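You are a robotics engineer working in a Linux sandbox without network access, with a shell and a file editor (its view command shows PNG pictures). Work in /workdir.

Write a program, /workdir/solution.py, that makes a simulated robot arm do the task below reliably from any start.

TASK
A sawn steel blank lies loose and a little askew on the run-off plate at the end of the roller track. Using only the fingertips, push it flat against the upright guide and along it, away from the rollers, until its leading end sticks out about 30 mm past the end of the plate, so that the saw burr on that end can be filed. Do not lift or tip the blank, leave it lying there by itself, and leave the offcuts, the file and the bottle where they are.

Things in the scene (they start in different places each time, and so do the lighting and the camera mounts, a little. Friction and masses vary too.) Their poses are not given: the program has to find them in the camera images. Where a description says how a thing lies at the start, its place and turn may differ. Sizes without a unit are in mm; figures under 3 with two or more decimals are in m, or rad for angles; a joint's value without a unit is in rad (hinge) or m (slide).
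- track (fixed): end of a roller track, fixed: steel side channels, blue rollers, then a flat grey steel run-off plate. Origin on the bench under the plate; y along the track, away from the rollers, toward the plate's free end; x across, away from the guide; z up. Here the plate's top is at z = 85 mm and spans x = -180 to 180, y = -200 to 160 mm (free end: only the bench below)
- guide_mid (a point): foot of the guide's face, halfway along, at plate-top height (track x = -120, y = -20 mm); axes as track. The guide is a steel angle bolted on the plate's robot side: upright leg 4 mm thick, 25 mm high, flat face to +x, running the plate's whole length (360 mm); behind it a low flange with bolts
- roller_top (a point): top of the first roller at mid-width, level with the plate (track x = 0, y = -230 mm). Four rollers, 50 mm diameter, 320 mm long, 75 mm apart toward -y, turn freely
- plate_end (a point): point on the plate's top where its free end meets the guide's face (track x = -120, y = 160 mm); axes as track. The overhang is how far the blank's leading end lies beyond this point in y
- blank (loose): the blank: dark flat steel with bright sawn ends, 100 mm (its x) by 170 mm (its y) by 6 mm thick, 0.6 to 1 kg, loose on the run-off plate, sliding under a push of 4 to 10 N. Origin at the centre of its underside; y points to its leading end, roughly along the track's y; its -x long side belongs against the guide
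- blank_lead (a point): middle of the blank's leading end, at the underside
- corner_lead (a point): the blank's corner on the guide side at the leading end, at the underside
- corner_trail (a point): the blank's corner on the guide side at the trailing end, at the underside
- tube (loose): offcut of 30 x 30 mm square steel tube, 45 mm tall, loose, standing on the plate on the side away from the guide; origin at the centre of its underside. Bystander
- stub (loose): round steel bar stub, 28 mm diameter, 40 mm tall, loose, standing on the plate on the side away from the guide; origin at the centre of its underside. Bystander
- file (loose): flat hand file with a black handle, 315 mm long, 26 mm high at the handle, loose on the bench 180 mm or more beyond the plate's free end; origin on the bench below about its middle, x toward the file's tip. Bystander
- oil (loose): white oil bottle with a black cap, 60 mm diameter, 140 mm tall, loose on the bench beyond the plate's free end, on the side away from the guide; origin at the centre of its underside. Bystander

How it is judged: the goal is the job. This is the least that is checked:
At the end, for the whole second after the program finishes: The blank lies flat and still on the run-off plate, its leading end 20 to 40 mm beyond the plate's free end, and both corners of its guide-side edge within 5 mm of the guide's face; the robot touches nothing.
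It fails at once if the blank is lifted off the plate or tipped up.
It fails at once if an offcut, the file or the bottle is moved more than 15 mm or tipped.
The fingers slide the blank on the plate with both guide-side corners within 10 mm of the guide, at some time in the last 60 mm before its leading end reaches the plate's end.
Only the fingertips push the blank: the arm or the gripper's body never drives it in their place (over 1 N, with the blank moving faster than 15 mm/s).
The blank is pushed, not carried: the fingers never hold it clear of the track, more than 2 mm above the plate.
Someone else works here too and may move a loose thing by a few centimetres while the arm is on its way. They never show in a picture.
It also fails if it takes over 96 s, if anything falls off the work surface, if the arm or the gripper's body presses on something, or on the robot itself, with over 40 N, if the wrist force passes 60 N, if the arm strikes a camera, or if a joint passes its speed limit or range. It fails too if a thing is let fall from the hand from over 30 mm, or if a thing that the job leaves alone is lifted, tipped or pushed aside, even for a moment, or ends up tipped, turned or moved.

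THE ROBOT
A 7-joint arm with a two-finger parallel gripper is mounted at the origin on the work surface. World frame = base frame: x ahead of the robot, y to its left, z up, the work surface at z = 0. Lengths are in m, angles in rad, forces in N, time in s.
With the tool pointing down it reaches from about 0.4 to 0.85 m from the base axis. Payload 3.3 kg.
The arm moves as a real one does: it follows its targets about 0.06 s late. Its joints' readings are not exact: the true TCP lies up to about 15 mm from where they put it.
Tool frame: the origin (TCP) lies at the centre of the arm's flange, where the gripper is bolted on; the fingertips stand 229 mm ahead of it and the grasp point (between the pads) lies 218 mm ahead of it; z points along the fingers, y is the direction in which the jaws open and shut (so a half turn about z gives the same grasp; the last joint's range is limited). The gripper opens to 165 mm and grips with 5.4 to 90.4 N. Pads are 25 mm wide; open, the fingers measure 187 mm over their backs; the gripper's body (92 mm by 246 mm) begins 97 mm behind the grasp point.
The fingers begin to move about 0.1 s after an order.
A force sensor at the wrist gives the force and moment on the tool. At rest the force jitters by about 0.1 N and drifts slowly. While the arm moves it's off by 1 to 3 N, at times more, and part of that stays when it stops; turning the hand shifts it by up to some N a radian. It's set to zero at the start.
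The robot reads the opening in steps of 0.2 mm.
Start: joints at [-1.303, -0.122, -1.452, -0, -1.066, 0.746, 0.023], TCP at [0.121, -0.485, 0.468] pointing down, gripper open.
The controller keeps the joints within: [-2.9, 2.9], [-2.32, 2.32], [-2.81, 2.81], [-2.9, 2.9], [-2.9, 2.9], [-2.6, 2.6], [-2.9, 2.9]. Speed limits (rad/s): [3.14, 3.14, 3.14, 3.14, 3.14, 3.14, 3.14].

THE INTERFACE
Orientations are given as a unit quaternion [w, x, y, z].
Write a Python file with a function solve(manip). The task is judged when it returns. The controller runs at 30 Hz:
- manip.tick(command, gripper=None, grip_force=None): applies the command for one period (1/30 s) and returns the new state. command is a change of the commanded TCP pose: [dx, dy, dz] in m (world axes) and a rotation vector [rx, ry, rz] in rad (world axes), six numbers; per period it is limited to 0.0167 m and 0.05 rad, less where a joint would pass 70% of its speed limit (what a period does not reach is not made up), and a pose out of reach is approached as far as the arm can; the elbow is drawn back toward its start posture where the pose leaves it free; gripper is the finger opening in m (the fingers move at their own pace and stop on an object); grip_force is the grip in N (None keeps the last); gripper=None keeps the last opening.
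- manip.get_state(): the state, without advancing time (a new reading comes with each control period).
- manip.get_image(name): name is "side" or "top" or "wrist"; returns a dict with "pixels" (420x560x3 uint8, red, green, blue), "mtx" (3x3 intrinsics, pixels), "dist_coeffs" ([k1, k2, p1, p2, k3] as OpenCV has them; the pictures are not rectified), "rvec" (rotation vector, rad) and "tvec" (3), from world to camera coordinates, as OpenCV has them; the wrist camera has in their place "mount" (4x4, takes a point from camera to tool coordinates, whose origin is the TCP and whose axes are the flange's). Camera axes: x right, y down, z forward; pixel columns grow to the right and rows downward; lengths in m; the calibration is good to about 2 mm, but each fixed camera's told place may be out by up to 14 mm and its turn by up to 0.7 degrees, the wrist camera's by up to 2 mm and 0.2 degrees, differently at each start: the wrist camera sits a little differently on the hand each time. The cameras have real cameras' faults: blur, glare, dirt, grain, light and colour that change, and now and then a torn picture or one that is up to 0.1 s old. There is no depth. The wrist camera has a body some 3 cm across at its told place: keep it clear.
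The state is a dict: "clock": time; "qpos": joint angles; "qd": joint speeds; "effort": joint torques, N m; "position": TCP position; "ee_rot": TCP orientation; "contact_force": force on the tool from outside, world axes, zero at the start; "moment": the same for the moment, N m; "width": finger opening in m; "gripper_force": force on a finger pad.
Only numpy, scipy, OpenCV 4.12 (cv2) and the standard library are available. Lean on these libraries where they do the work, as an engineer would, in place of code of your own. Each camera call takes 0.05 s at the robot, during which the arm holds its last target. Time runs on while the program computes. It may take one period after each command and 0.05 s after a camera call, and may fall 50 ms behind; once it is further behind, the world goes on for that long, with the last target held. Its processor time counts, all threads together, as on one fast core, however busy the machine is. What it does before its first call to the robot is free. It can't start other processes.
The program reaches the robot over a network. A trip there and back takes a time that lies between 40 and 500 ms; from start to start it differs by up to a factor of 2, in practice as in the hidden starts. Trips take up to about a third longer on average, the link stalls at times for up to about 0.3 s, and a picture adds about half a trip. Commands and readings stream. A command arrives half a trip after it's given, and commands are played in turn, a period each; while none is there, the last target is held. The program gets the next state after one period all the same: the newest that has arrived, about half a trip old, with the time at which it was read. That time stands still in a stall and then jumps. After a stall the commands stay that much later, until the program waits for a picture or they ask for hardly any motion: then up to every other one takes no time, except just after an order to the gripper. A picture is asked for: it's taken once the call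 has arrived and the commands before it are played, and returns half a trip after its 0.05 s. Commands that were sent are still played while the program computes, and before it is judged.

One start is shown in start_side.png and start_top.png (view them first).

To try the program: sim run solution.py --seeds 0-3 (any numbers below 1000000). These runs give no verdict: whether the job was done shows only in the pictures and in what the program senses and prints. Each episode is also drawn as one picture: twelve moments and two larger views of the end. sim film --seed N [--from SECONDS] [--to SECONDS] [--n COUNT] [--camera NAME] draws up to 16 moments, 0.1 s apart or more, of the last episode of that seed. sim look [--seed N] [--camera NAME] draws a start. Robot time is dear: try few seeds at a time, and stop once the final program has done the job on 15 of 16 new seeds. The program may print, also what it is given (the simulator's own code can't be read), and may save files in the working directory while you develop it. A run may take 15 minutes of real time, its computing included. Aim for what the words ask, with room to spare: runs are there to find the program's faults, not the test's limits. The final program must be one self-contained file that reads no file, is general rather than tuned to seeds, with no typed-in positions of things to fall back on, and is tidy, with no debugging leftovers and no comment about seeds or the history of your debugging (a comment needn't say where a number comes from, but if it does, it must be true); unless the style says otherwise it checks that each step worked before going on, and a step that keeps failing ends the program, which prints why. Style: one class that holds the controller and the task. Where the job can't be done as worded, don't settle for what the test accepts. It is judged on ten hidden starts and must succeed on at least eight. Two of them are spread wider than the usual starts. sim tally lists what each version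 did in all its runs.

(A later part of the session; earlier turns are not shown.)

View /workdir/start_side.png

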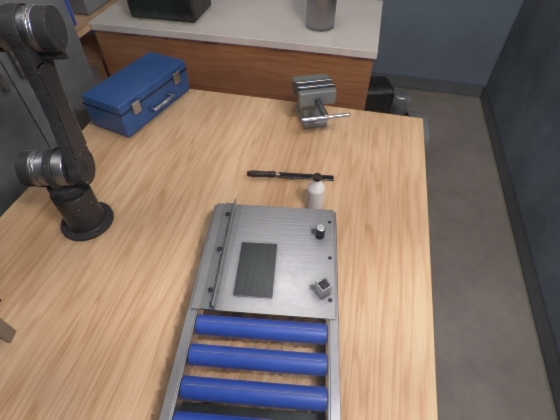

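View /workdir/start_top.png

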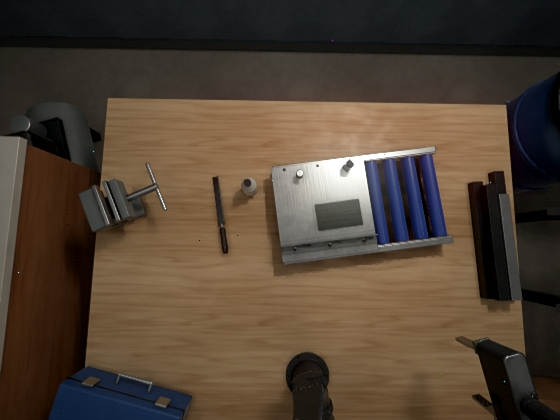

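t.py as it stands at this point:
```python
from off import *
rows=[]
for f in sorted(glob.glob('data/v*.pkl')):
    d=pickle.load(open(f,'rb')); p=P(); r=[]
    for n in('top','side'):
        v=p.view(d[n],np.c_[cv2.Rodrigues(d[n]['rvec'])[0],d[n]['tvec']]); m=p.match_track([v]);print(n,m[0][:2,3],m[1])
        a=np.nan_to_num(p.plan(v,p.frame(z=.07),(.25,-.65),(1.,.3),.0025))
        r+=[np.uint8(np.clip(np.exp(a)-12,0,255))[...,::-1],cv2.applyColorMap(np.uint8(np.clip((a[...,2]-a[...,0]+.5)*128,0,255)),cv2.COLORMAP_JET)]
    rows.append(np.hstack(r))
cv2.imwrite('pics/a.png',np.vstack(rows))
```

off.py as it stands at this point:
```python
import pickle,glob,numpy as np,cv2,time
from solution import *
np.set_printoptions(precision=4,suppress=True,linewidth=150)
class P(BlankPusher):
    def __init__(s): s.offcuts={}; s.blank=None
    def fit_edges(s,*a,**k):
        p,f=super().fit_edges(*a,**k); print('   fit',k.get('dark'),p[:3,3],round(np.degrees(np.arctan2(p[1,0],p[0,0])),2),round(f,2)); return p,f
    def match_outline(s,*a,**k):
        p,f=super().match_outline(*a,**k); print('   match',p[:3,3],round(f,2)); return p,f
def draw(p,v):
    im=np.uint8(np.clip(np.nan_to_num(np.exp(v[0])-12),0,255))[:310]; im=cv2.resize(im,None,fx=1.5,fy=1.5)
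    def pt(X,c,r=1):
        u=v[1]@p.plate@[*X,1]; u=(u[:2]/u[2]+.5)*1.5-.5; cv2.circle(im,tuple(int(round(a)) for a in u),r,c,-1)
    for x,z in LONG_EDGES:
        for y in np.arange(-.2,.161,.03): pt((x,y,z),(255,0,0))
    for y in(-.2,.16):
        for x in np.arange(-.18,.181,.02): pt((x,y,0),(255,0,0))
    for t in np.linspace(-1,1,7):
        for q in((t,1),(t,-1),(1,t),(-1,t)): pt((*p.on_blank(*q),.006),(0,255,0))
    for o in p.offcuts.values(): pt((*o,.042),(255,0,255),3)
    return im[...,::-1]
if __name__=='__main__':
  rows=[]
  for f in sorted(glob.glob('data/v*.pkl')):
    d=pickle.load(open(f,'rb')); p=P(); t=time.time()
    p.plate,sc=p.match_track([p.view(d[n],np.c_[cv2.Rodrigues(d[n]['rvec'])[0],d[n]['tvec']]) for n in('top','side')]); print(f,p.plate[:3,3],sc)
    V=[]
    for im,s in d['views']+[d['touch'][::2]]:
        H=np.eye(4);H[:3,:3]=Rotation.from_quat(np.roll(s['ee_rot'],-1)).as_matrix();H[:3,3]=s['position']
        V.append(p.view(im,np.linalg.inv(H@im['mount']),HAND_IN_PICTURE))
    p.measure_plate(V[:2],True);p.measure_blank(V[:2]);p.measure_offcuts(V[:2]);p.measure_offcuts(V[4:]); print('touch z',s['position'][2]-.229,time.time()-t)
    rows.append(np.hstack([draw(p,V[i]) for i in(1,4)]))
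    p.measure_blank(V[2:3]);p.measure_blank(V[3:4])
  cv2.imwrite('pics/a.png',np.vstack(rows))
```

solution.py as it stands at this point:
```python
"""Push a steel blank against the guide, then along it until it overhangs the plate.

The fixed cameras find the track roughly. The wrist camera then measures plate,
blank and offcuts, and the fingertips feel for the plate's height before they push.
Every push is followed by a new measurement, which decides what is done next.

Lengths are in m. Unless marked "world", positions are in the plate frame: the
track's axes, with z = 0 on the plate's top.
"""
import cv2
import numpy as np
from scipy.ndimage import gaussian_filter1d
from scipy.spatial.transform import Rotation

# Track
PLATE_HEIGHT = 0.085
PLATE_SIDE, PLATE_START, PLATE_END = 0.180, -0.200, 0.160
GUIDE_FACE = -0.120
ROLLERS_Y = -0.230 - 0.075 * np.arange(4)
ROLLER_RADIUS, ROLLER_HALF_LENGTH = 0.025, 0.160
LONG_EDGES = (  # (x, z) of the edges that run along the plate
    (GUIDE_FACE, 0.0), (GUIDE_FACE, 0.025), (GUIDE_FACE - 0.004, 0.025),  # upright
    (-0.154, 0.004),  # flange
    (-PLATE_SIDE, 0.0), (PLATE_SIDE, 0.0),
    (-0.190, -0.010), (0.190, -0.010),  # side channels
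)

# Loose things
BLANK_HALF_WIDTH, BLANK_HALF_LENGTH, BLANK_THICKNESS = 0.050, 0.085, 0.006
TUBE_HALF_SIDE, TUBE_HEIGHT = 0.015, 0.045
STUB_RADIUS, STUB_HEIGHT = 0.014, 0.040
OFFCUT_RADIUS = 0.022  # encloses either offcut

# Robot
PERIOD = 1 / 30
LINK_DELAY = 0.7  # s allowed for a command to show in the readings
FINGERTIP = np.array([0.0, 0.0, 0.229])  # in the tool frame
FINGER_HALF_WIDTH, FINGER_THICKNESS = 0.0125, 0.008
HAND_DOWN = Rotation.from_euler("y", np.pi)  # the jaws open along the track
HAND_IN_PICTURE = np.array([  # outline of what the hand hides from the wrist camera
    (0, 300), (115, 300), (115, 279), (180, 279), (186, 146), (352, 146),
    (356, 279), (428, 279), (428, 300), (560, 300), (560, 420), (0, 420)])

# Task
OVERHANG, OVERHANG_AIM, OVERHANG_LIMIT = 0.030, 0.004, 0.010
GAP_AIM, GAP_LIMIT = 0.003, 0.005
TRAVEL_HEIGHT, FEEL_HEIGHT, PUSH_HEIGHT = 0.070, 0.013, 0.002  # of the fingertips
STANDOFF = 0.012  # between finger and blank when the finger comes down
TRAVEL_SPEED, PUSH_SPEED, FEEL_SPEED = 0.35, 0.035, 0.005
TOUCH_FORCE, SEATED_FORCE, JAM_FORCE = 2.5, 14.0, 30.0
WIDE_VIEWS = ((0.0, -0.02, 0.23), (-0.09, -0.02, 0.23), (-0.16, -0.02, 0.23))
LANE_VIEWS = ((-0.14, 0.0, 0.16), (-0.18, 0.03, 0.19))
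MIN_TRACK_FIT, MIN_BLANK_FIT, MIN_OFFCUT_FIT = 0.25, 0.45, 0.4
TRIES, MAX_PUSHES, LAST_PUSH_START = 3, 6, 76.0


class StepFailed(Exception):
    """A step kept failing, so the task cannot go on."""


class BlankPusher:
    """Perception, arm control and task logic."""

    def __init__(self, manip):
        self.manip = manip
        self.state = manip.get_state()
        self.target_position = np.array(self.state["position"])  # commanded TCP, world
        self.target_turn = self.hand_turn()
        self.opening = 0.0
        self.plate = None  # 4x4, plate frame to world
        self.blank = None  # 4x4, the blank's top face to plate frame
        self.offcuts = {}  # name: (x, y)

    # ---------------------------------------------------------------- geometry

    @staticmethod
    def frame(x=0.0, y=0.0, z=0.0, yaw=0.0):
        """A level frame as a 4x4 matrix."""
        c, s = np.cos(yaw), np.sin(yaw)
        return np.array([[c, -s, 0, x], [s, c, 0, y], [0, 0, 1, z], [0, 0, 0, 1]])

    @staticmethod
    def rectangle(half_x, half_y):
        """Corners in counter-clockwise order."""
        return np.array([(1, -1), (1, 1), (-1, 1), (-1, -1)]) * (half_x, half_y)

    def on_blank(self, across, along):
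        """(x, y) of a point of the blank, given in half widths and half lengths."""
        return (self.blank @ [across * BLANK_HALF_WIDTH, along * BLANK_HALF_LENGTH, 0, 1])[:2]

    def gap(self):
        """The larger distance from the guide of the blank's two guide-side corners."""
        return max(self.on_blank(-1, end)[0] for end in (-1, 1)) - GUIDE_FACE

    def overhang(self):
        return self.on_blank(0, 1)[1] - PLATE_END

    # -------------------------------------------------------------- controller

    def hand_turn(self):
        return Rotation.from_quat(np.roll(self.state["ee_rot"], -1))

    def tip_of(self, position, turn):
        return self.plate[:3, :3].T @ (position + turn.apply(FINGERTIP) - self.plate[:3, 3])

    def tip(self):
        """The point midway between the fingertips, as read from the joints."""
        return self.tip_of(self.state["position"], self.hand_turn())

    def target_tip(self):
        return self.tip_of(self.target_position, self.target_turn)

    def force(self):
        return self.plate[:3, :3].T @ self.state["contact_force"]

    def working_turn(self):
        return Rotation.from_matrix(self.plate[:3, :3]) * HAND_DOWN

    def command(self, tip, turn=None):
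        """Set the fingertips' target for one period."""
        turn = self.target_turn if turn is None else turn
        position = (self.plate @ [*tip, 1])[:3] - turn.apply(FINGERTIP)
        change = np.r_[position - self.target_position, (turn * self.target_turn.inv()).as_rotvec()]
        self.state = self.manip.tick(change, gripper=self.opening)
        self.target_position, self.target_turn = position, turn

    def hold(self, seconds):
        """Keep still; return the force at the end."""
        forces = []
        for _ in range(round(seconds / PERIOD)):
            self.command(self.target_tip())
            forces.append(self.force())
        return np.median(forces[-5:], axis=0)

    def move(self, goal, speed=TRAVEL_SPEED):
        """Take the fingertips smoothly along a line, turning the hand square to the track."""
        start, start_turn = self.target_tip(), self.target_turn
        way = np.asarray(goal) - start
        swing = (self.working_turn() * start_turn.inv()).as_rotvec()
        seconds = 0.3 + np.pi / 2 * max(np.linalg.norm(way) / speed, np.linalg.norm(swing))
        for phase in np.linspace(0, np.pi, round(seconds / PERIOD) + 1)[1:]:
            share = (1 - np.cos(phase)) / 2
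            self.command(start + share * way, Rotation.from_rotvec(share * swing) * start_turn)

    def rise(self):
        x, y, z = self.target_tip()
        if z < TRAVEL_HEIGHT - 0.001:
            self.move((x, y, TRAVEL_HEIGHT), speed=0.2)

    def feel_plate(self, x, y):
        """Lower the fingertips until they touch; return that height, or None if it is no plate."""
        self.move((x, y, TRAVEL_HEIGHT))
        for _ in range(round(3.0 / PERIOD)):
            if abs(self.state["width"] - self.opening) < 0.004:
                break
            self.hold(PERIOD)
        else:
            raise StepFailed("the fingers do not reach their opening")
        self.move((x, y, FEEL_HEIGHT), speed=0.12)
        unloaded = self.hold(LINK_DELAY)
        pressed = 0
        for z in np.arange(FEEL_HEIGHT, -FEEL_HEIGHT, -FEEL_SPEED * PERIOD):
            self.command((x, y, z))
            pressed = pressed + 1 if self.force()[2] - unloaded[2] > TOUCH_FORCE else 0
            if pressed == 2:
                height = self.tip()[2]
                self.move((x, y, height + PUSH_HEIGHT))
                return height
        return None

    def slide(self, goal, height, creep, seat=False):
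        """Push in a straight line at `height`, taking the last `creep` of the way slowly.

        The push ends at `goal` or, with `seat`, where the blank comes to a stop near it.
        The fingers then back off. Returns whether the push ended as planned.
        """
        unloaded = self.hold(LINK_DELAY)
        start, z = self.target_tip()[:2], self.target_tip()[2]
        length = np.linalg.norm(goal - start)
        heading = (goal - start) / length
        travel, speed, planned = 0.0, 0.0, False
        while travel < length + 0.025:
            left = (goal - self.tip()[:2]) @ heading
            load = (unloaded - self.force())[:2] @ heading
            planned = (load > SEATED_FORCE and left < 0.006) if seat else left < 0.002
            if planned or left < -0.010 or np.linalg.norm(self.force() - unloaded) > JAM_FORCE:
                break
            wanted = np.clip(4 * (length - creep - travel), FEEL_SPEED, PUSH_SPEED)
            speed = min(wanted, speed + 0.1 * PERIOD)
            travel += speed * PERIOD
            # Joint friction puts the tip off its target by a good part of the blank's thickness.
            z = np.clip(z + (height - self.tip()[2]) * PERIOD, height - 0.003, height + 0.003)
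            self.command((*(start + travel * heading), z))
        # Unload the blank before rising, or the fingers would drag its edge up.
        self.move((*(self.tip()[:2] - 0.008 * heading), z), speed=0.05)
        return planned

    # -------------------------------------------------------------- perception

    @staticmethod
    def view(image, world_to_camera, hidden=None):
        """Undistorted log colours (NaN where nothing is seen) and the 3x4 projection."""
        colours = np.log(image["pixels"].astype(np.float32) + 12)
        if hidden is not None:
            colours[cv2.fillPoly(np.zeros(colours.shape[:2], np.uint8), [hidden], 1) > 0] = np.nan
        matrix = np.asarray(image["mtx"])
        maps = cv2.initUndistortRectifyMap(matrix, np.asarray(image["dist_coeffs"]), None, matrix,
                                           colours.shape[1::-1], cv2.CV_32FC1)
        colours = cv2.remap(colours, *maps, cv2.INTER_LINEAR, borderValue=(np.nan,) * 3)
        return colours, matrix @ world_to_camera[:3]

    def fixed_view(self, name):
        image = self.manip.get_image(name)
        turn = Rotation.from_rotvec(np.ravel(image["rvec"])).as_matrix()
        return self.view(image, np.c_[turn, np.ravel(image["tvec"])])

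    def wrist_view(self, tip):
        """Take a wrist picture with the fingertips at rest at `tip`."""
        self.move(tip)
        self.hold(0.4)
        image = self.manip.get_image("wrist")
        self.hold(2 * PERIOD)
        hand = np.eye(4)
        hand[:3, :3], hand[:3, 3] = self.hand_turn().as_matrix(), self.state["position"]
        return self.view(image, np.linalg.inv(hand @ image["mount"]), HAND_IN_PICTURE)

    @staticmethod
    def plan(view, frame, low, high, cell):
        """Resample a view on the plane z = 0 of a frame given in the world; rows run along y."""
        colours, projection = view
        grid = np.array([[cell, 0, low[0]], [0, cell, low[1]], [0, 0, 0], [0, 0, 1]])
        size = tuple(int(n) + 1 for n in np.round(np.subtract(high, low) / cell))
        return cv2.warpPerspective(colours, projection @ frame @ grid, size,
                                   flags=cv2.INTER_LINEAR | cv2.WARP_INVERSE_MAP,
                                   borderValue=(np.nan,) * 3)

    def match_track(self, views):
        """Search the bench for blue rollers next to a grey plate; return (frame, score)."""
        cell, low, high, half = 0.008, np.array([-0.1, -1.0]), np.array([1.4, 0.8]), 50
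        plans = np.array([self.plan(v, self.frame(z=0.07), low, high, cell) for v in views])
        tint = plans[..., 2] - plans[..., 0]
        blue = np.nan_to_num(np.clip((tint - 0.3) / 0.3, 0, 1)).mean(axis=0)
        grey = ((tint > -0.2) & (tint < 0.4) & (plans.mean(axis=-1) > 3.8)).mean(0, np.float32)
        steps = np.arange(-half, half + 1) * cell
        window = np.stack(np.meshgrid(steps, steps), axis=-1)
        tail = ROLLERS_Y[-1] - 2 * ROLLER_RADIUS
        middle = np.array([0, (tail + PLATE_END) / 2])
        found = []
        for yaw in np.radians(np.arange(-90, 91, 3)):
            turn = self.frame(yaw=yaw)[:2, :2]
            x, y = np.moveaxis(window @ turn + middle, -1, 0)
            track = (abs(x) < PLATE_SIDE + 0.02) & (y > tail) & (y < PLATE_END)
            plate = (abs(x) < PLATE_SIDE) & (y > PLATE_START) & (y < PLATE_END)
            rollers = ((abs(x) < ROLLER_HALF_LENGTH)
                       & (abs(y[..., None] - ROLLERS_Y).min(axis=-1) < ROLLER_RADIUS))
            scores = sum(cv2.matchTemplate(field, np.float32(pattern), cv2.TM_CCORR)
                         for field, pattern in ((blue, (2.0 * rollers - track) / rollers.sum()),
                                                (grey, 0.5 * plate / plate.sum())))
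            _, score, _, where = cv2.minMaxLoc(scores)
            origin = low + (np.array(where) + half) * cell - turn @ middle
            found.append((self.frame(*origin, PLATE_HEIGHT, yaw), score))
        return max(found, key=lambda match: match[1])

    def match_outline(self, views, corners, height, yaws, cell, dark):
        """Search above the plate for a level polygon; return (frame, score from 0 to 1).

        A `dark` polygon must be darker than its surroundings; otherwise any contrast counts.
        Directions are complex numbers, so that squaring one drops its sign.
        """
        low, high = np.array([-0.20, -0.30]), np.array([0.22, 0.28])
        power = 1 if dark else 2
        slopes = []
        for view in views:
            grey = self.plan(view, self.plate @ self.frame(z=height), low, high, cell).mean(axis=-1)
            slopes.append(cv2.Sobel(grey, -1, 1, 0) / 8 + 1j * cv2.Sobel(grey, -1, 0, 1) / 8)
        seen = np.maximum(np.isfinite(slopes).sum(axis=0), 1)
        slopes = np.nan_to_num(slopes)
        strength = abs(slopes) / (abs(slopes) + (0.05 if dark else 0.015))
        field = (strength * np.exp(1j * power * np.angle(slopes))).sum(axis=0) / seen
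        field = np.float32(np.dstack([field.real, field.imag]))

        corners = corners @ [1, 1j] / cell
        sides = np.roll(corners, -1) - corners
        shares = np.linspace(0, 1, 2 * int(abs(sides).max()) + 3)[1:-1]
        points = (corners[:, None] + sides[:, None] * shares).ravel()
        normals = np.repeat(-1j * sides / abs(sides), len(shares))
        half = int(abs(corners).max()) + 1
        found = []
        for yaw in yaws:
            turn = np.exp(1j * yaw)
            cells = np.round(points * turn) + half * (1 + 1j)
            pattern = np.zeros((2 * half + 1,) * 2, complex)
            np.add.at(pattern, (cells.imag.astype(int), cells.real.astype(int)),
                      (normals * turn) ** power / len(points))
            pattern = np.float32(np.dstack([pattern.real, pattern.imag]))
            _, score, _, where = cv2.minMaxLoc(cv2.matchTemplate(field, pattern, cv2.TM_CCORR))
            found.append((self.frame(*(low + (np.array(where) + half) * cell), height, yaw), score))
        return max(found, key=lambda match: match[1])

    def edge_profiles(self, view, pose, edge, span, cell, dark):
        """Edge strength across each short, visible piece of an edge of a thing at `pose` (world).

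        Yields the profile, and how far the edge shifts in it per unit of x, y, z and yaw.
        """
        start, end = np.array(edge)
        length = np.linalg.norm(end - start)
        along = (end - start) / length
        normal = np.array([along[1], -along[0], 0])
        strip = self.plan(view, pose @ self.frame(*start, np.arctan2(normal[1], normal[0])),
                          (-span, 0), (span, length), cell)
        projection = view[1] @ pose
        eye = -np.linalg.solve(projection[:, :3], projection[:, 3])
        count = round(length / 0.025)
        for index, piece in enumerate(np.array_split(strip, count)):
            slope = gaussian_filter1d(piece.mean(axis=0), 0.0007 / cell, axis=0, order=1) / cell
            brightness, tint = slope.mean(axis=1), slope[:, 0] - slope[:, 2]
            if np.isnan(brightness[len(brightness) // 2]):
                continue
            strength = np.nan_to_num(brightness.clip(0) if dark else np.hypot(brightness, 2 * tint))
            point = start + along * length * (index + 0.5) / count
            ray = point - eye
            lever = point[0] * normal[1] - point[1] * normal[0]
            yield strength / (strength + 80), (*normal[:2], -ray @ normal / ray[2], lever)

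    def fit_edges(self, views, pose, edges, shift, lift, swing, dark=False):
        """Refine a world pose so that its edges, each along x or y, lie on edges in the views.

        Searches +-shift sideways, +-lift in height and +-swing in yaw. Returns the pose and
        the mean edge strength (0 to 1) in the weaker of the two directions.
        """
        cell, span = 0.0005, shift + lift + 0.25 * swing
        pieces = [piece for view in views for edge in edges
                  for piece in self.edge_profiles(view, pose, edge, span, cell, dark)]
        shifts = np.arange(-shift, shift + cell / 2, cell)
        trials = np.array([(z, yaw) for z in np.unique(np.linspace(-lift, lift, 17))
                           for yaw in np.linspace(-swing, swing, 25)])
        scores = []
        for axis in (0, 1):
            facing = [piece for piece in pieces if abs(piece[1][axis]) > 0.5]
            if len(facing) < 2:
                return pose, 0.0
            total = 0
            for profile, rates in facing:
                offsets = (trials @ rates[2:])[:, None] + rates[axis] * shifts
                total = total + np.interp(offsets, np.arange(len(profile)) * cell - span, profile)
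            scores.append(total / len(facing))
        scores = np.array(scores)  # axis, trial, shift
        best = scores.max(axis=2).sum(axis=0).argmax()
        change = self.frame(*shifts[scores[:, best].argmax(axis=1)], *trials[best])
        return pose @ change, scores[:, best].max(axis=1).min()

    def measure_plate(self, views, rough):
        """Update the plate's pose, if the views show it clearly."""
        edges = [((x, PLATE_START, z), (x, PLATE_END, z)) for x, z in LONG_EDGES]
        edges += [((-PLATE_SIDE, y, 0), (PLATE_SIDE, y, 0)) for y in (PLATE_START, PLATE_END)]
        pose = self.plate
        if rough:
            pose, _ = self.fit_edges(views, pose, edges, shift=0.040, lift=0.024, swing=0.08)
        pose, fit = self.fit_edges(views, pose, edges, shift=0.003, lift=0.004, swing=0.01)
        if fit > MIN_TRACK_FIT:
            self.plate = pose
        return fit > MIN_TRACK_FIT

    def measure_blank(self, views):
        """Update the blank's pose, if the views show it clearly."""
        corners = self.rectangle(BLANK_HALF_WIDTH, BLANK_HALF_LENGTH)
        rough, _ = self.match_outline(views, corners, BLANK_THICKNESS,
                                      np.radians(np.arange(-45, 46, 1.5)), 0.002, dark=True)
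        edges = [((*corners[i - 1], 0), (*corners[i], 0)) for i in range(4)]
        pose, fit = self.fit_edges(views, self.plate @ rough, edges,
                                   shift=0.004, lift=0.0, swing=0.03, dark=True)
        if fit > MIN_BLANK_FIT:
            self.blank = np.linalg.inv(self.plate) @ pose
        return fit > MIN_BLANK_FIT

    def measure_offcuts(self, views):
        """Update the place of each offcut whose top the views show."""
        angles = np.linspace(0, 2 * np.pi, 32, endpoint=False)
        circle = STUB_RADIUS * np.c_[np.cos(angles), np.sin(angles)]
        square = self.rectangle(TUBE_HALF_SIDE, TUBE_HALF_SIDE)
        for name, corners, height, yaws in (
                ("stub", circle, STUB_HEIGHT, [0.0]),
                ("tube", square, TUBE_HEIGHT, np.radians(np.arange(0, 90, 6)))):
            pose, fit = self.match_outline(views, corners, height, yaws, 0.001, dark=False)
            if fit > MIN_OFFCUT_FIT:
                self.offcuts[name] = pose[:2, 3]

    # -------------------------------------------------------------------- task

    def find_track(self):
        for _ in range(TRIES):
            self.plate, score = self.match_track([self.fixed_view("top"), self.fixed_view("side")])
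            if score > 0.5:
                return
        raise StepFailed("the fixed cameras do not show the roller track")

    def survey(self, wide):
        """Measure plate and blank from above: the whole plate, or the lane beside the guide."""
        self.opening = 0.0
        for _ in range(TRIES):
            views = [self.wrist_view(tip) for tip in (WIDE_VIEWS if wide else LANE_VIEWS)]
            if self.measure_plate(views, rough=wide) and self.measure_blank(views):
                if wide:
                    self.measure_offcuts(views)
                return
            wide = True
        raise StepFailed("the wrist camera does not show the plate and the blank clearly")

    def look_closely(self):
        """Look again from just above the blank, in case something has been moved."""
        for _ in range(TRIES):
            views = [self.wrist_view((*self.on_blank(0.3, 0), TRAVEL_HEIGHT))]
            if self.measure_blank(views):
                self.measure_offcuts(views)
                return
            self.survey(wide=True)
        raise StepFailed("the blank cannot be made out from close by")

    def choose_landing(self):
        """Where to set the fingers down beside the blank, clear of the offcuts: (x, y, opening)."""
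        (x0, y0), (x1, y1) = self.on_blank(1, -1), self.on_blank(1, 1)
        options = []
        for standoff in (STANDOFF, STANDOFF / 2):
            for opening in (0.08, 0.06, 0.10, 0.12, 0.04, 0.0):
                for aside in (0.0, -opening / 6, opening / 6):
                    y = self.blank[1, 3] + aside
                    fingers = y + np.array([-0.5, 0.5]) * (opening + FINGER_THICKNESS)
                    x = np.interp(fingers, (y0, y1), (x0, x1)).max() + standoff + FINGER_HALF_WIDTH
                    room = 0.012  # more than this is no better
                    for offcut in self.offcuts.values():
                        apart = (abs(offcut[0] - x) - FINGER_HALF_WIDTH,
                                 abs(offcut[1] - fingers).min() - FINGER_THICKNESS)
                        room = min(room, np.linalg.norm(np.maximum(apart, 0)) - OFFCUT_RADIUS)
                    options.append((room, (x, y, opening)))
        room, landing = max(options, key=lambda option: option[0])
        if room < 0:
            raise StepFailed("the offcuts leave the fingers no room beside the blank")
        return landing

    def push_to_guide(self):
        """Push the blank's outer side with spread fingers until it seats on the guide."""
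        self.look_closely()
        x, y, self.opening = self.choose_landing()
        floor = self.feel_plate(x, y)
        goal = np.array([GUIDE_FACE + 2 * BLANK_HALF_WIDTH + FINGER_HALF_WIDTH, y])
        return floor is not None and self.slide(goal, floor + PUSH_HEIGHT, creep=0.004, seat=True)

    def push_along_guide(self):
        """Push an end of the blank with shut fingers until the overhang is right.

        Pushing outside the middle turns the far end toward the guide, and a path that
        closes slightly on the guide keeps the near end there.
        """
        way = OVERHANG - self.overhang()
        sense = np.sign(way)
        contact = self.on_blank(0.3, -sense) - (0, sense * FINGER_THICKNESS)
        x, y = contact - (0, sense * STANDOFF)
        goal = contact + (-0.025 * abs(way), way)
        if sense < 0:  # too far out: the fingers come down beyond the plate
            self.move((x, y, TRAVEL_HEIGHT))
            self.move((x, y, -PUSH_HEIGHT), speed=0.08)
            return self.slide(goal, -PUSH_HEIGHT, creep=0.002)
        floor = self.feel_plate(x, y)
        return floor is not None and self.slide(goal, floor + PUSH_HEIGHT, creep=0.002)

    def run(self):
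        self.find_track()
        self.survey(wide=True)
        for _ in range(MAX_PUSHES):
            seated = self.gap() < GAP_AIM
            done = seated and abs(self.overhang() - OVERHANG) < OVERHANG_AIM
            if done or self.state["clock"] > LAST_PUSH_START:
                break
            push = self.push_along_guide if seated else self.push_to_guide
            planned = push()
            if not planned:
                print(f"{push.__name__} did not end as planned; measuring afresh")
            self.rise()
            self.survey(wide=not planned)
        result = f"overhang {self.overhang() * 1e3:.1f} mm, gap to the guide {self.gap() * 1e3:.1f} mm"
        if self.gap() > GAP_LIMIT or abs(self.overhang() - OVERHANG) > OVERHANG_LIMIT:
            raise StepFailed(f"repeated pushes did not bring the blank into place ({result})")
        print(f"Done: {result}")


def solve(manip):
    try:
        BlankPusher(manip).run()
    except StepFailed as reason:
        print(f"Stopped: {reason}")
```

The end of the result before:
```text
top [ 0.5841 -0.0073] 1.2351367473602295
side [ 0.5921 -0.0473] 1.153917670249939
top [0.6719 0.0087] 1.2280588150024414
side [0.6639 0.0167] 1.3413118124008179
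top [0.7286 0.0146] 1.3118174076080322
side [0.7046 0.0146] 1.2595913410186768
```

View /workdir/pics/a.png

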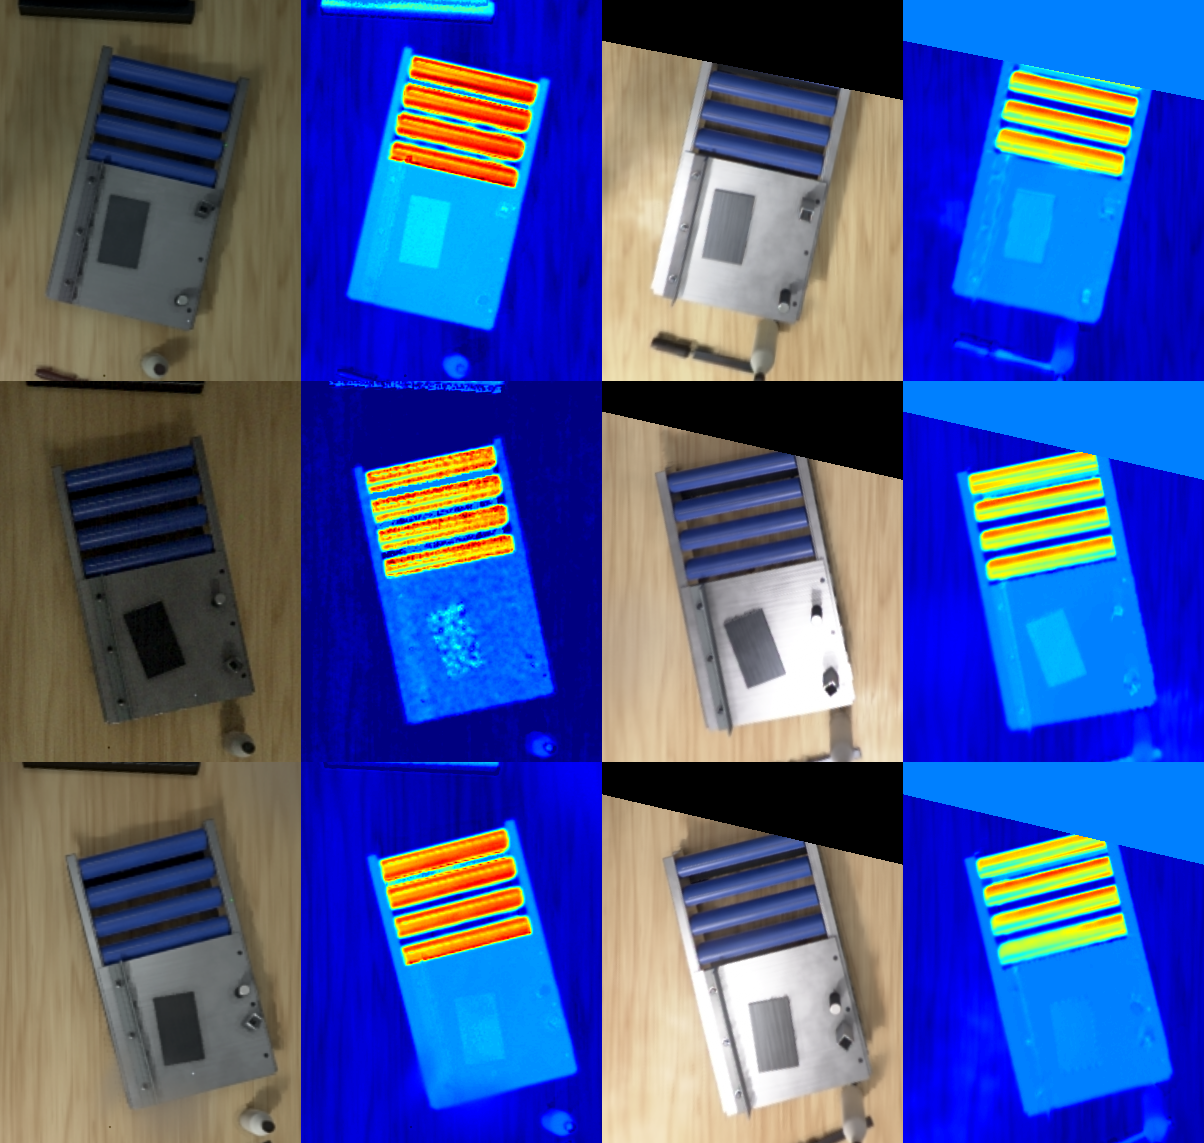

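```bash
cd /workdir; cat > ed.py <<'E'
s=open('solution.py').read()
def rep(a,b):
    global s
    assert s.count(a)==1,(s.count(a),a); s=s.replace(a,b)
def save(): open('solution.py','w').write(s)
E
cat > e1.py <<'E'
from ed import *
rep('def match_track(self, views):','def match_track(self, view):')
rep('''        plans = np.array([self.plan(v, self.frame(z=0.07), low, high, cell) for v in views])
        tint = plans[..., 2] - plans[..., 0]
        blue = np.nan_to_num(np.clip((tint - 0.3) / 0.3, 0, 1)).mean(axis=0)
        grey = ((tint > -0.2) & (tint < 0.4) & (plans.mean(axis=-1) > 3.8)).mean(0, np.float32)
''','''        plan = self.plan(view, self.frame(z=PLATE_HEIGHT - ROLLER_RADIUS), low, high, cell)
        tint = plan[..., 2] - plan[..., 0]
        blue = np.nan_to_num(np.clip((tint - 0.25) / 0.25, 0, 1))
        grey = np.float32((tint > -0.2) & (tint < 0.3))
''')
rep('''            self.plate, score = self.match_track([self.fixed_view("top"), self.fixed_view("side")])
            if score > 0.5:
                return
''','''            matches = [self.match_track(self.fixed_view(name)) for name in ("top", "side")]
            poses = [pose for pose, score in matches if score > MIN_ROLLER_FIT]
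            if poses:
                # Where they disagree the top camera counts: the side one may miss a roller.
                self.plate = poses[0]
                apart = poses[-1][:2, 3] - poses[0][:2, 3]
                if np.linalg.norm(apart) < 0.06:
                    self.plate[:2, 3] += apart / 2
                return
''')
rep('MIN_TRACK_FIT, MIN_BLANK_FIT, MIN_OFFCUT_FIT = 0.25, 0.45, 0.4','MIN_ROLLER_FIT, MIN_PLATE_FIT, MIN_BLANK_FIT, MIN_OFFCUT_FIT = 0.7, 0.22, 0.4, 0.35')
rep('''        """Update the plate's pose, if the views show it clearly."""''','''        """Update the plate's pose; return the views that show it clearly, each aligned to it."""''')
rep('''shift=0.040, lift=0.024, swing=0.08)
        pose, fit = self.fit_edges(views, pose, edges, shift=0.003, lift=0.004, swing=0.01)
        if fit > MIN_TRACK_FIT:
            self.plate = pose
        return fit > MIN_TRACK_FIT
''','''shift=0.050, lift=0.024, swing=0.08)
        pose, fit = self.fit_edges(views, pose, edges, shift=0.005, lift=0.004, swing=0.01)
        if fit < MIN_PLATE_FIT:
            return []
        self.plate = pose
        aligned = []
        for colours, projection in views:
            own, fit = self.fit_edges([(colours, projection)], pose, edges,
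                                      shift=0.003, lift=0.0, swing=0.005)
            if fit > MIN_PLATE_FIT:
                aligned.append((colours, projection @ own @ np.linalg.inv(pose)))
        return aligned
''')
rep('''            if self.measure_plate(views, rough=wide) and self.measure_blank(views):
                if wide:
                    self.measure_offcuts(views)
''','''            views = self.measure_plate(views, rough=wide)
            if views and self.measure_blank(views):
                if wide:
                    self.offcuts = self.find_offcuts(views)
''')
rep('''                self.measure_offcuts(views)
''','''                self.offcuts += self.find_offcuts(views)
''')
rep('self.offcuts = {}  # name: (x, y)','self.offcuts = []  # (x, y) of every place where one was seen')
rep('self.offcuts.values()','self.offcuts')
rep('''    def measure_offcuts(self, views):
        """Update the place of each offcut whose top the views show."""
''','''    def find_offcuts(self, views):
        """Places beyond the blank where a view shows the top of an offcut."""
        inner = min(self.on_blank(1, end)[0] for end in (-1, 1)) + 0.010
        area = (min(inner, 0.1), PLATE_START), (PLATE_SIDE + 0.010, PLATE_END)
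''')
rep('''        for name, corners, height, yaws in (
                ("stub", circle, STUB_HEIGHT, [0.0]),
                ("tube", square, TUBE_HEIGHT, np.radians(np.arange(0, 90, 6)))):
            pose, fit = self.match_outline(views, corners, height, yaws, 0.001, dark=False)
            if fit > MIN_OFFCUT_FIT:
                self.offcuts[name] = pose[:2, 3]
''','''        tops = (circle, STUB_HEIGHT, [0.0]), (square, TUBE_HEIGHT, np.radians(np.arange(0, 90, 6)))
        views = [self.without_blank(view) for view in views]
        matches = [self.match_outline(views, *top, area, 0.001, dark=False) for top in tops]
        return [pose[:2, 3] for pose, fit in matches if fit > MIN_OFFCUT_FIT]

    def without_blank(self, view):
        """The view with the blank blotted out, since its corners resemble the tube's."""
        colours, projection = view
        corners = self.rectangle(BLANK_HALF_WIDTH + 0.004, BLANK_HALF_LENGTH + 0.004)
        homography = (projection @ self.plate @ self.blank)[:, [0, 1, 3]]
        outline = np.int32(cv2.perspectiveTransform(corners[None], homography))
        return cv2.fillPoly(colours.copy(), outline, UNSEEN), projection
''')
rep('height, yaws, cell, dark):\n        """Search above the plate for','height, yaws, area, cell, dark):\n        """Search an area above the plate for')
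rep('low, high = np.array([-0.20, -0.30]), np.array([0.22, 0.28])','low, high = np.array(area)')
rep('''        rough, _ = self.match_outline(views, corners, BLANK_THICKNESS,
                                      np.radians(np.arange(-45, 46, 1.5)), 0.002, dark=True)''','''        area = (GUIDE_FACE - 0.07, PLATE_START - 0.10), (PLATE_SIDE + 0.04, PLATE_END + 0.12)
        rough, _ = self.match_outline(views, corners, BLANK_THICKNESS,
                                      np.radians(np.arange(-45, 46, 1.5)), area, 0.002, dark=True)''')
rep('colours[cv2.fillPoly(np.zeros(colours.shape[:2], np.uint8), [hidden], 1) > 0] = np.nan','cv2.fillPoly(colours, [hidden], UNSEEN)')
rep('np.log(image["pixels"].astype(np.float32) + 12)','np.log(np.ascontiguousarray(image["pixels"], np.float32) + 12)')
rep('cv2.INTER_LINEAR, borderValue=(np.nan,) * 3)','cv2.INTER_LINEAR, borderValue=UNSEEN)')
rep('borderValue=(np.nan,) * 3)','borderValue=UNSEEN)')
rep('(560, 420), (0, 420)])\n','(560, 420), (0, 420)], np.int32)\nUNSEEN = (np.nan,) * 3\n')
save()
E
python3 e1.py
cat > dbg_tail.py <<'E'

import pickle
np.set_printoptions(precision=1,suppress=True,linewidth=160)
class Dbg(BlankPusher):
    def __init__(s,m):
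        super().__init__(m); s.log=[]; s.shots=[]; s.ph=''
    def command(s,tip,turn=None):
        super().command(tip,turn); s.log.append((s.ph,s.state['clock'],np.array(tip),s.tip(),s.force()))
    def fit_edges(s,v,*a,**k):
        p,f=super().fit_edges(v,*a,**k)
        if VERB: print('   fit',len(v),k.get('dark'),p[:3,3]*1e3,round(np.degrees(np.arctan2(p[1,0],p[0,0])),2),round(f,2))
        elif 1: s.fits.append(round(float(f),2))
        return p,f
    fits=[]
    def match_outline(s,*a,**k):
        p,f=super().match_outline(*a,**k)
        if not k['dark']: print('   off',p[:3,3]*1e3,round(f,2),end='\n' if p[2,3]>.042 else '')
        return p,f
    def measure_blank(s,v):
        r=super().measure_blank(v)
        if s.blank is not None:
            print('t%.1f'%s.state['clock'],'blank',r,s.blank[:2,3]*1e3,'gaps trail/lead',np.array([s.on_blank(-1,e)[0]-GUIDE_FACE for e in(-1,1)])*1e3,'over %.1f'%(s.overhang()*1e3),s.fits)
        s.fits=[]
        s.shots.append(([(np.float16(c),p) for c,p in v],s.plate.copy(),s.blank,list(s.offcuts))); return r
    def feel_plate(s,x,y):
        s.ph='feel'; n=len(s.log); r=super().feel_plate(x,y); print('  feel',np.array([x,y,s.opening])*1e3,None if r is None else round(r*1e3,1),'Fz',round(max(l[4][2] for l in s.log[n:]),1)); s.ph=''; return r
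    def slide(s,goal,height,**k):
        s.ph='slide'; n=len(s.log); r=super().slide(goal,height,**k); L=s.log[n+21:]; z=np.array([l[3][2]-height for l in L])*1e3
        h=goal-L[0][2][:2];h/=np.linalg.norm(h)
        print('  slide',r,'zerr',np.array([z.min(),z.max()]),'past goal %.1f'%(1e3*max((l[3][:2]-goal)@h for l in L)),'Fmax',np.abs([l[4] for l in L]).max(0)); s.ph=''; return r
def solve(manip):
    d=Dbg(manip)
    try: d.run()
    except StepFailed as e: print('Stopped',e)
    finally:
        n='r%d_%d'%tuple(d.plate[:2,3]*1e3); print(n,round(np.degrees(np.arctan2(d.plate[1,0],d.plate[0,0])),1)); pickle.dump((d.log,d.shots),open('/workdir/data/%s.pkl'%n,'wb'))
E
(cat solution.py dbg_tail.py; echo VERB=1) > dbg.py; sim run dbg.py --seeds 0-2
```

```text
seed 0: ran (35.75 s, 2.98 s of it while the program computed)
  peaks (forces smoothed over 0.04 s; joint_speed as a share of its limit): {'wrist_N': 3.69, 'joint_speed': 0.21}
  printed:
       fit 3 None [717.4  13.9  94. ] -13.85 0.43
       fit 3 None [717.4  13.9  93.5] -13.76 0.45
       fit 1 None [717.8  13.8  93.5] -13.85 0.63
       fit 1 None [717.6  14.9  93.5] -13.64 0.37
       fit 1 None [716.9  14.1  93.5] -13.66 0.37
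       fit 3 True [693.2  11.   99.5] -9.26 0.51
    t8.8 blank True [-22.8  -8.6] gaps trail/lead [54.  40.7] over -83.8 []
       off [143.4 -54.   40. ] 0.8   off [146.4  24.   45. ] 0.7
       fit 1 True [696.   10.9  99.5] -7.76 0.0
    t11.3 blank False [-22.8  -8.6] gaps trail/lead [54.  40.7] over -83.8 []
       fit 3 None [717.4  13.9  93.5] -13.76 0.45
       fit 3 None [717.4  13.9  93.5] -13.76 0.45
       fit 1 None [717.4  13.9  93.5] -13.69 0.65
       fit 1 None [717.4  13.9  93.5] -13.66 0.35
       fit 1 None [716.9  14.1  93.5] -13.83 0.38
       fit 3 True [693.1  11.6  99.5] -8.83 0.51
    t16.7 blank True [-23.   -8.1] gaps trail/lead [54.5 39.9] over -83.4 []
       off [143.5 -54.   40. ] 0.79   off [146.5  24.   45. ] 0.73
       fit 1 True [694.1  11.4  99.5] -9.26 0.0
    t19.5 blank False [-23.   -8.1] gaps trail/lead [54.5 39.9] over -83.4 []
       fit 3 None [717.4  13.9  93.5] -13.76 0.45
       fit 3 None [717.4  13.9  93.5] -13.76 0.45
       fit 1 None [717.4  13.9  93.5] -13.69 0.65
       fit 1 None [717.4  13.9  93.5] -13.66 0.36
       fit 1 None [718.1  14.8  93.5] -13.66 0.38
       fit 3 True [693.2  11.   99.5] -9.26 0.49
    t25.0 blank True [-22.8  -8.6] gaps trail/lead [54.  40.7] over -83.8 []
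       off [143.4 -54.   40. ] 0.8   off [146.4  24.   45. ] 0.72
       fit 1 True [696.   10.9  99.5] -9.26 0.0
    t27.9 blank False [-22.8  -8.6] gaps trail/lead [54.  40.7] over -83.8 []
       fit 3 None [717.4  13.9  93.5] -13.76 0.44
       fit 3 None [717.4  13.9  93.5] -13.76 0.44
       fit 1 None [717.4  13.9  93.5] -13.69 0.64
       fit 1 None [717.4  13.9  93.5] -13.66 0.36
       fit 1 None [717.5  14.4  93.5] -13.5 0.37
       fit 3 True [693.2  11.2  99.5] -9.26 0.53
    t33.4 blank True [-22.8  -8.4] gaps trail/lead [54.  40.7] over -83.7 []
       off [143.4 -54.   40. ] 0.79   off [146.4  24.   45. ] 0.74
    Stopped the blank cannot be made out from close by
    r717_13 -13.8
seed 1: ran (37.14 s, 3.32 s of it while the program computed)
  peaks (forces smoothed over 0.04 s; joint_speed as a share of its limit): {'wrist_N': 3.22, 'joint_speed': 0.22}
  printed:
       fit 3 None [597.1 -43.6  97. ] 13.15 0.52
       fit 3 None [597.1 -41.   93. ] 12.95 0.56
       fit 1 None [598.3 -41.8  93. ] 13.24 0.69
       fit 1 None [596.9 -40.6  93. ] 12.88 0.55
       fit 1 None [596.2 -41.7  93. ] 13.07 0.55
       fit 3 True [574.5 -92.4  99. ] 11.38 0.56
    t8.9 blank True [-33.5 -45. ] gaps trail/lead [34.2 38.9] over -120.0 []
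       off [140.1  94.   40. ] 0.68   off [ 143.1 -136.    45. ] 0.75
       fit 1 True [602.3 -85.9  99. ] 12.74 0.18
    t11.8 blank False [-33.5 -45. ] gaps trail/lead [34.2 38.9] over -120.0 []
       fit 3 None [597.2 -41.5  93. ] 12.95 0.56
       fit 3 None [597.2 -41.5  93. ] 12.95 0.56
       fit 1 None [597.9 -42.4  93. ] 13.07 0.72
       fit 1 None [597.5 -40.9  93. ] 12.86 0.52
       fit 1 None [596.8 -42.1  93. ] 12.86 0.54
       fit 3 True [574.6 -92.9  99. ] 11.45 0.59
    t17.5 blank True [-33.5 -45. ] gaps trail/lead [34.3 38.8] over -120.0 []
       off [140.3  93.   40. ] 0.68   off [ 143.3 -137.    45. ] 0.75
       fit 1 True [601.9 -86.5  99. ] 12.74 0.21
    t20.4 blank False [-33.5 -45. ] gaps trail/lead [34.3 38.8] over -120.0 []
       fit 3 None [597.7 -44.   96. ] 12.95 0.56
       fit 3 None [597.7 -44.   96. ] 12.81 0.57
       fit 1 None [597.8 -44.4  96. ] 13.05 0.71
       fit 1 None [598.1 -43.4  96. ] 12.88 0.52
       fit 1 None [597.4 -44.6  96. ] 12.91 0.53
       fit 3 True [573.9 -92.5 102. ] 11.03 0.65
    t26.1 blank True [-34. -42.] gaps trail/lead [33.4 38.7] over -117.0 []
       off [141.3  94.   40. ] 0.65   off [ 143.3 -134.    45. ] 0.76
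       fit 1 True [577.8 -91.6 102. ] 11.31 0.0
    t29.2 blank False [-34. -42.] gaps trail/lead [33.4 38.7] over -117.0 []
       fit 3 None [597.2 -41.5  93. ] 12.81 0.55
       fit 3 None [597.2 -41.5  93. ] 12.81 0.55
       fit 1 None [597.7 -41.4  93. ] 13.1 0.7
       fit 1 None [597.1 -41.   93. ] 12.91 0.52
       fit 1 None [596.2 -41.7  93. ] 12.91 0.53
       fit 3 True [574.6 -93.3  99. ] 11.31 0.61
    t34.9 blank True [-33.5 -45.5] gaps trail/lead [34.3 38.8] over -120.5 []
       off [141.3  92.   40. ] 0.63   off [ 143.3 -137.    45. ] 0.75
    Stopped the blank cannot be made out from close by
    r597_-41 12.8
seed 2: ran (37.02 s, 2.51 s of it while the program computed)
  peaks (forces smoothed over 0.04 s; joint_speed as a share of its limit): {'wrist_N': 6.13, 'joint_speed': 0.22}
  printed:
       fit 3 None [659.   6.  94.] -11.62 0.47
       fit 3 None [659.6   6.4  94. ] -11.62 0.49
       fit 1 None [659.6   6.4  94. ] -11.5 0.57
       fit 1 None [659.6   6.4  94. ] -11.71 0.52
       fit 1 None [659.   6.  94.] -11.74 0.43
       fit 3 True [626.8 -10.2 100. ] -20.62 0.57
    t9.2 blank True [-28.8 -22.9] gaps trail/lead [28.5 55.1] over -98.9 []
       off [140.3 -79.   40. ] 0.71   off [142.3  79.   45. ] 0.53
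       fit 1 True [629.7  -9.9 100. ] -20.62 0.0
    t11.9 blank False [-28.8 -22.9] gaps trail/lead [28.5 55.1] over -98.9 []
       fit 3 None [658.9   5.5  94. ] -11.62 0.48
       fit 3 None [659.    6.   92.5] -11.67 0.49
       fit 1 None [659.    6.   92.5] -11.47 0.57
       fit 1 None [659.4   5.4  92.5] -11.76 0.51
       fit 1 None [659.6   6.4  92.5] -11.76 0.43
       fit 3 True [625.6 -10.7  98.5] -20.67 0.48
    t17.7 blank True [-29.3 -23.1] gaps trail/lead [28.  54.6] over -99.1 []
       off [139.7 -79.   40. ] 0.78   off [143.7  79.   45. ] 0.51
       fit 1 True [629.1 -10.3  98.5] -20.67 0.0
    t20.7 blank False [-29.3 -23.1] gaps trail/lead [28.  54.6] over -99.1 []
       fit 3 None [659.6   6.4  92.5] -11.67 0.5
       fit 3 None [659.6   6.4  92.5] -11.67 0.5
       fit 1 None [659.6   6.4  92.5] -11.52 0.57
       fit 1 None [659.4   5.4  92.5] -11.79 0.51
       fit 1 None [659.7   6.9  92.5] -11.74 0.43
       fit 3 True [626.2 -10.3  98.5] -20.67 0.45
    t26.5 blank True [-29.3 -23.1] gaps trail/lead [28.  54.6] over -99.1 []
       off [139.7 -79.   40. ] 0.76   off [143.7  79.   45. ] 0.55
       fit 1 True [629.7  -9.9  98.5] -20.67 0.0
    t29.2 blank False [-29.3 -23.1] gaps trail/lead [28.  54.6] over -99.1 []
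       fit 3 None [659.6   6.4  92.5] -11.67 0.49
       fit 3 None [659.6   6.4  92.5] -11.67 0.49
       fit 1 None [659.    6.   92.5] -11.45 0.57
       fit 1 None [659.5   5.9  92.5] -11.74 0.51
       fit 1 None [659.1   6.5  92.5] -11.79 0.43
       fit 3 True [626.8 -10.2  98.5] -20.67 0.44
    t35.1 blank True [-28.8 -22.9] gaps trail/lead [28.5 55.1] over -98.9 []
       off [140.3 -79.   40. ] 0.77   off [144.3  79.   45. ] 0.52
    Stopped the blank cannot be made out from close by
    r659_6 -11.7
seed 0 drawn, picture: /workdir/pics/film_7_0.png
seed 1 drawn, picture: /workdir/pics/film_7_1.png
seed 2 drawn, picture: /workdir/pics/film_7_2.png
3 run
```

```bash
cd /workdir; sed -i 's/p.offcuts.values()/p.offcuts/; s/s.offcuts={}/s.offcuts=[]/' off.py; cat > show.py <<'E'
import sys
from off import *
# show.py "shot:view,..." files
rows=[]
for f in sys.argv[2:]:
    log,shots=pickle.load(open(f,'rb')); r=[]
    for sv in sys.argv[1].split(','):
        i,j=map(int,sv.split(':')); p=P(); V,p.plate,p.blank,p.offcuts=shots[i]
        r.append(draw(p,(np.float32(V[j][0]),V[j][1])))
    rows.append(np.hstack(r))
cv2.imwrite('pics/a.png',np.vstack(rows))
E
python3 show.py 0:1,1:0 data/r*.pkl
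```

View /workdir/pics/a.png

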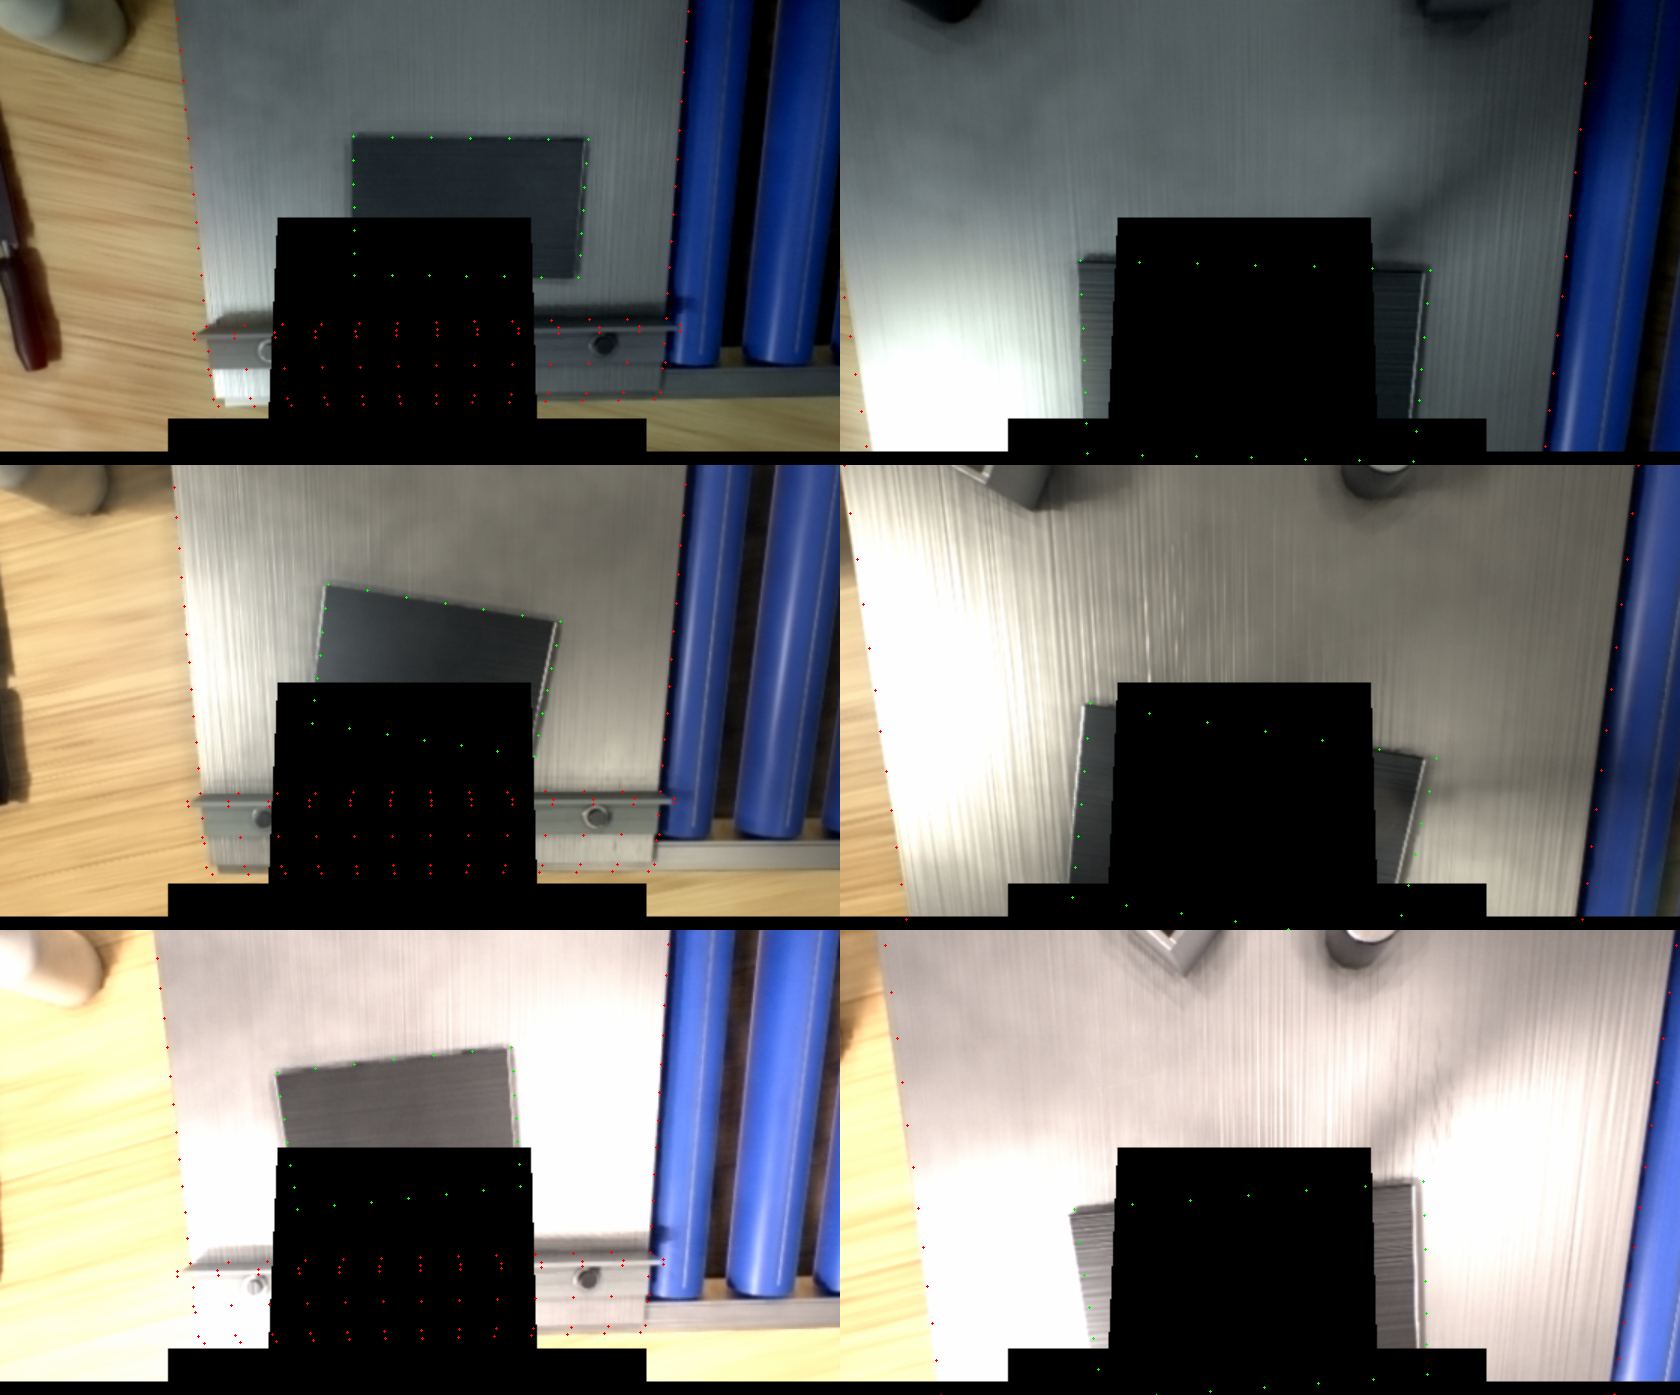

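```bash
cd /workdir; cat > t.py <<'E'
from off import *
for f in sorted(glob.glob('data/r*.pkl')):
    log,shots=pickle.load(open(f,'rb'))
    for i in (0,2,4):
        p=P(); V,p.plate,p.blank,_=shots[i]; V=[(np.float32(c),q) for c,q in V]; r=[]
        for hl in np.arange(.082,.0861,.0005):
            c=p.rectangle(.05,hl); e=[((*c[i - 1], 0), (*c[i], 0)) for i in range(4)]
            r.append(BlankPusher.fit_edges(p,V,p.plate@p.blank,e,.004,0.,.03,True)[1])
        print(np.round(r,2))
E
python3 t.py
```

```text
[0.43 0.55 0.63 0.65 0.61 0.54 0.58 0.65 0.67]
[0.45 0.57 0.63 0.63 0.63 0.6  0.59 0.63 0.63]
[0.58 0.65 0.65 0.65 0.61 0.59 0.65 0.65 0.65]
[0.63 0.66 0.68 0.66 0.56 0.43 0.57 0.65 0.69]
[0.6  0.71 0.71 0.71 0.71 0.54 0.48 0.61 0.67]
[0.57 0.69 0.71 0.71 0.71 0.59 0.45 0.58 0.66]
[0.42 0.58 0.67 0.67 0.67 0.65 0.51 0.63 0.67]
[0.46 0.6  0.68 0.68 0.68 0.59 0.51 0.62 0.67]
[0.41 0.57 0.66 0.66 0.66 0.65 0.49 0.61 0.66]
```

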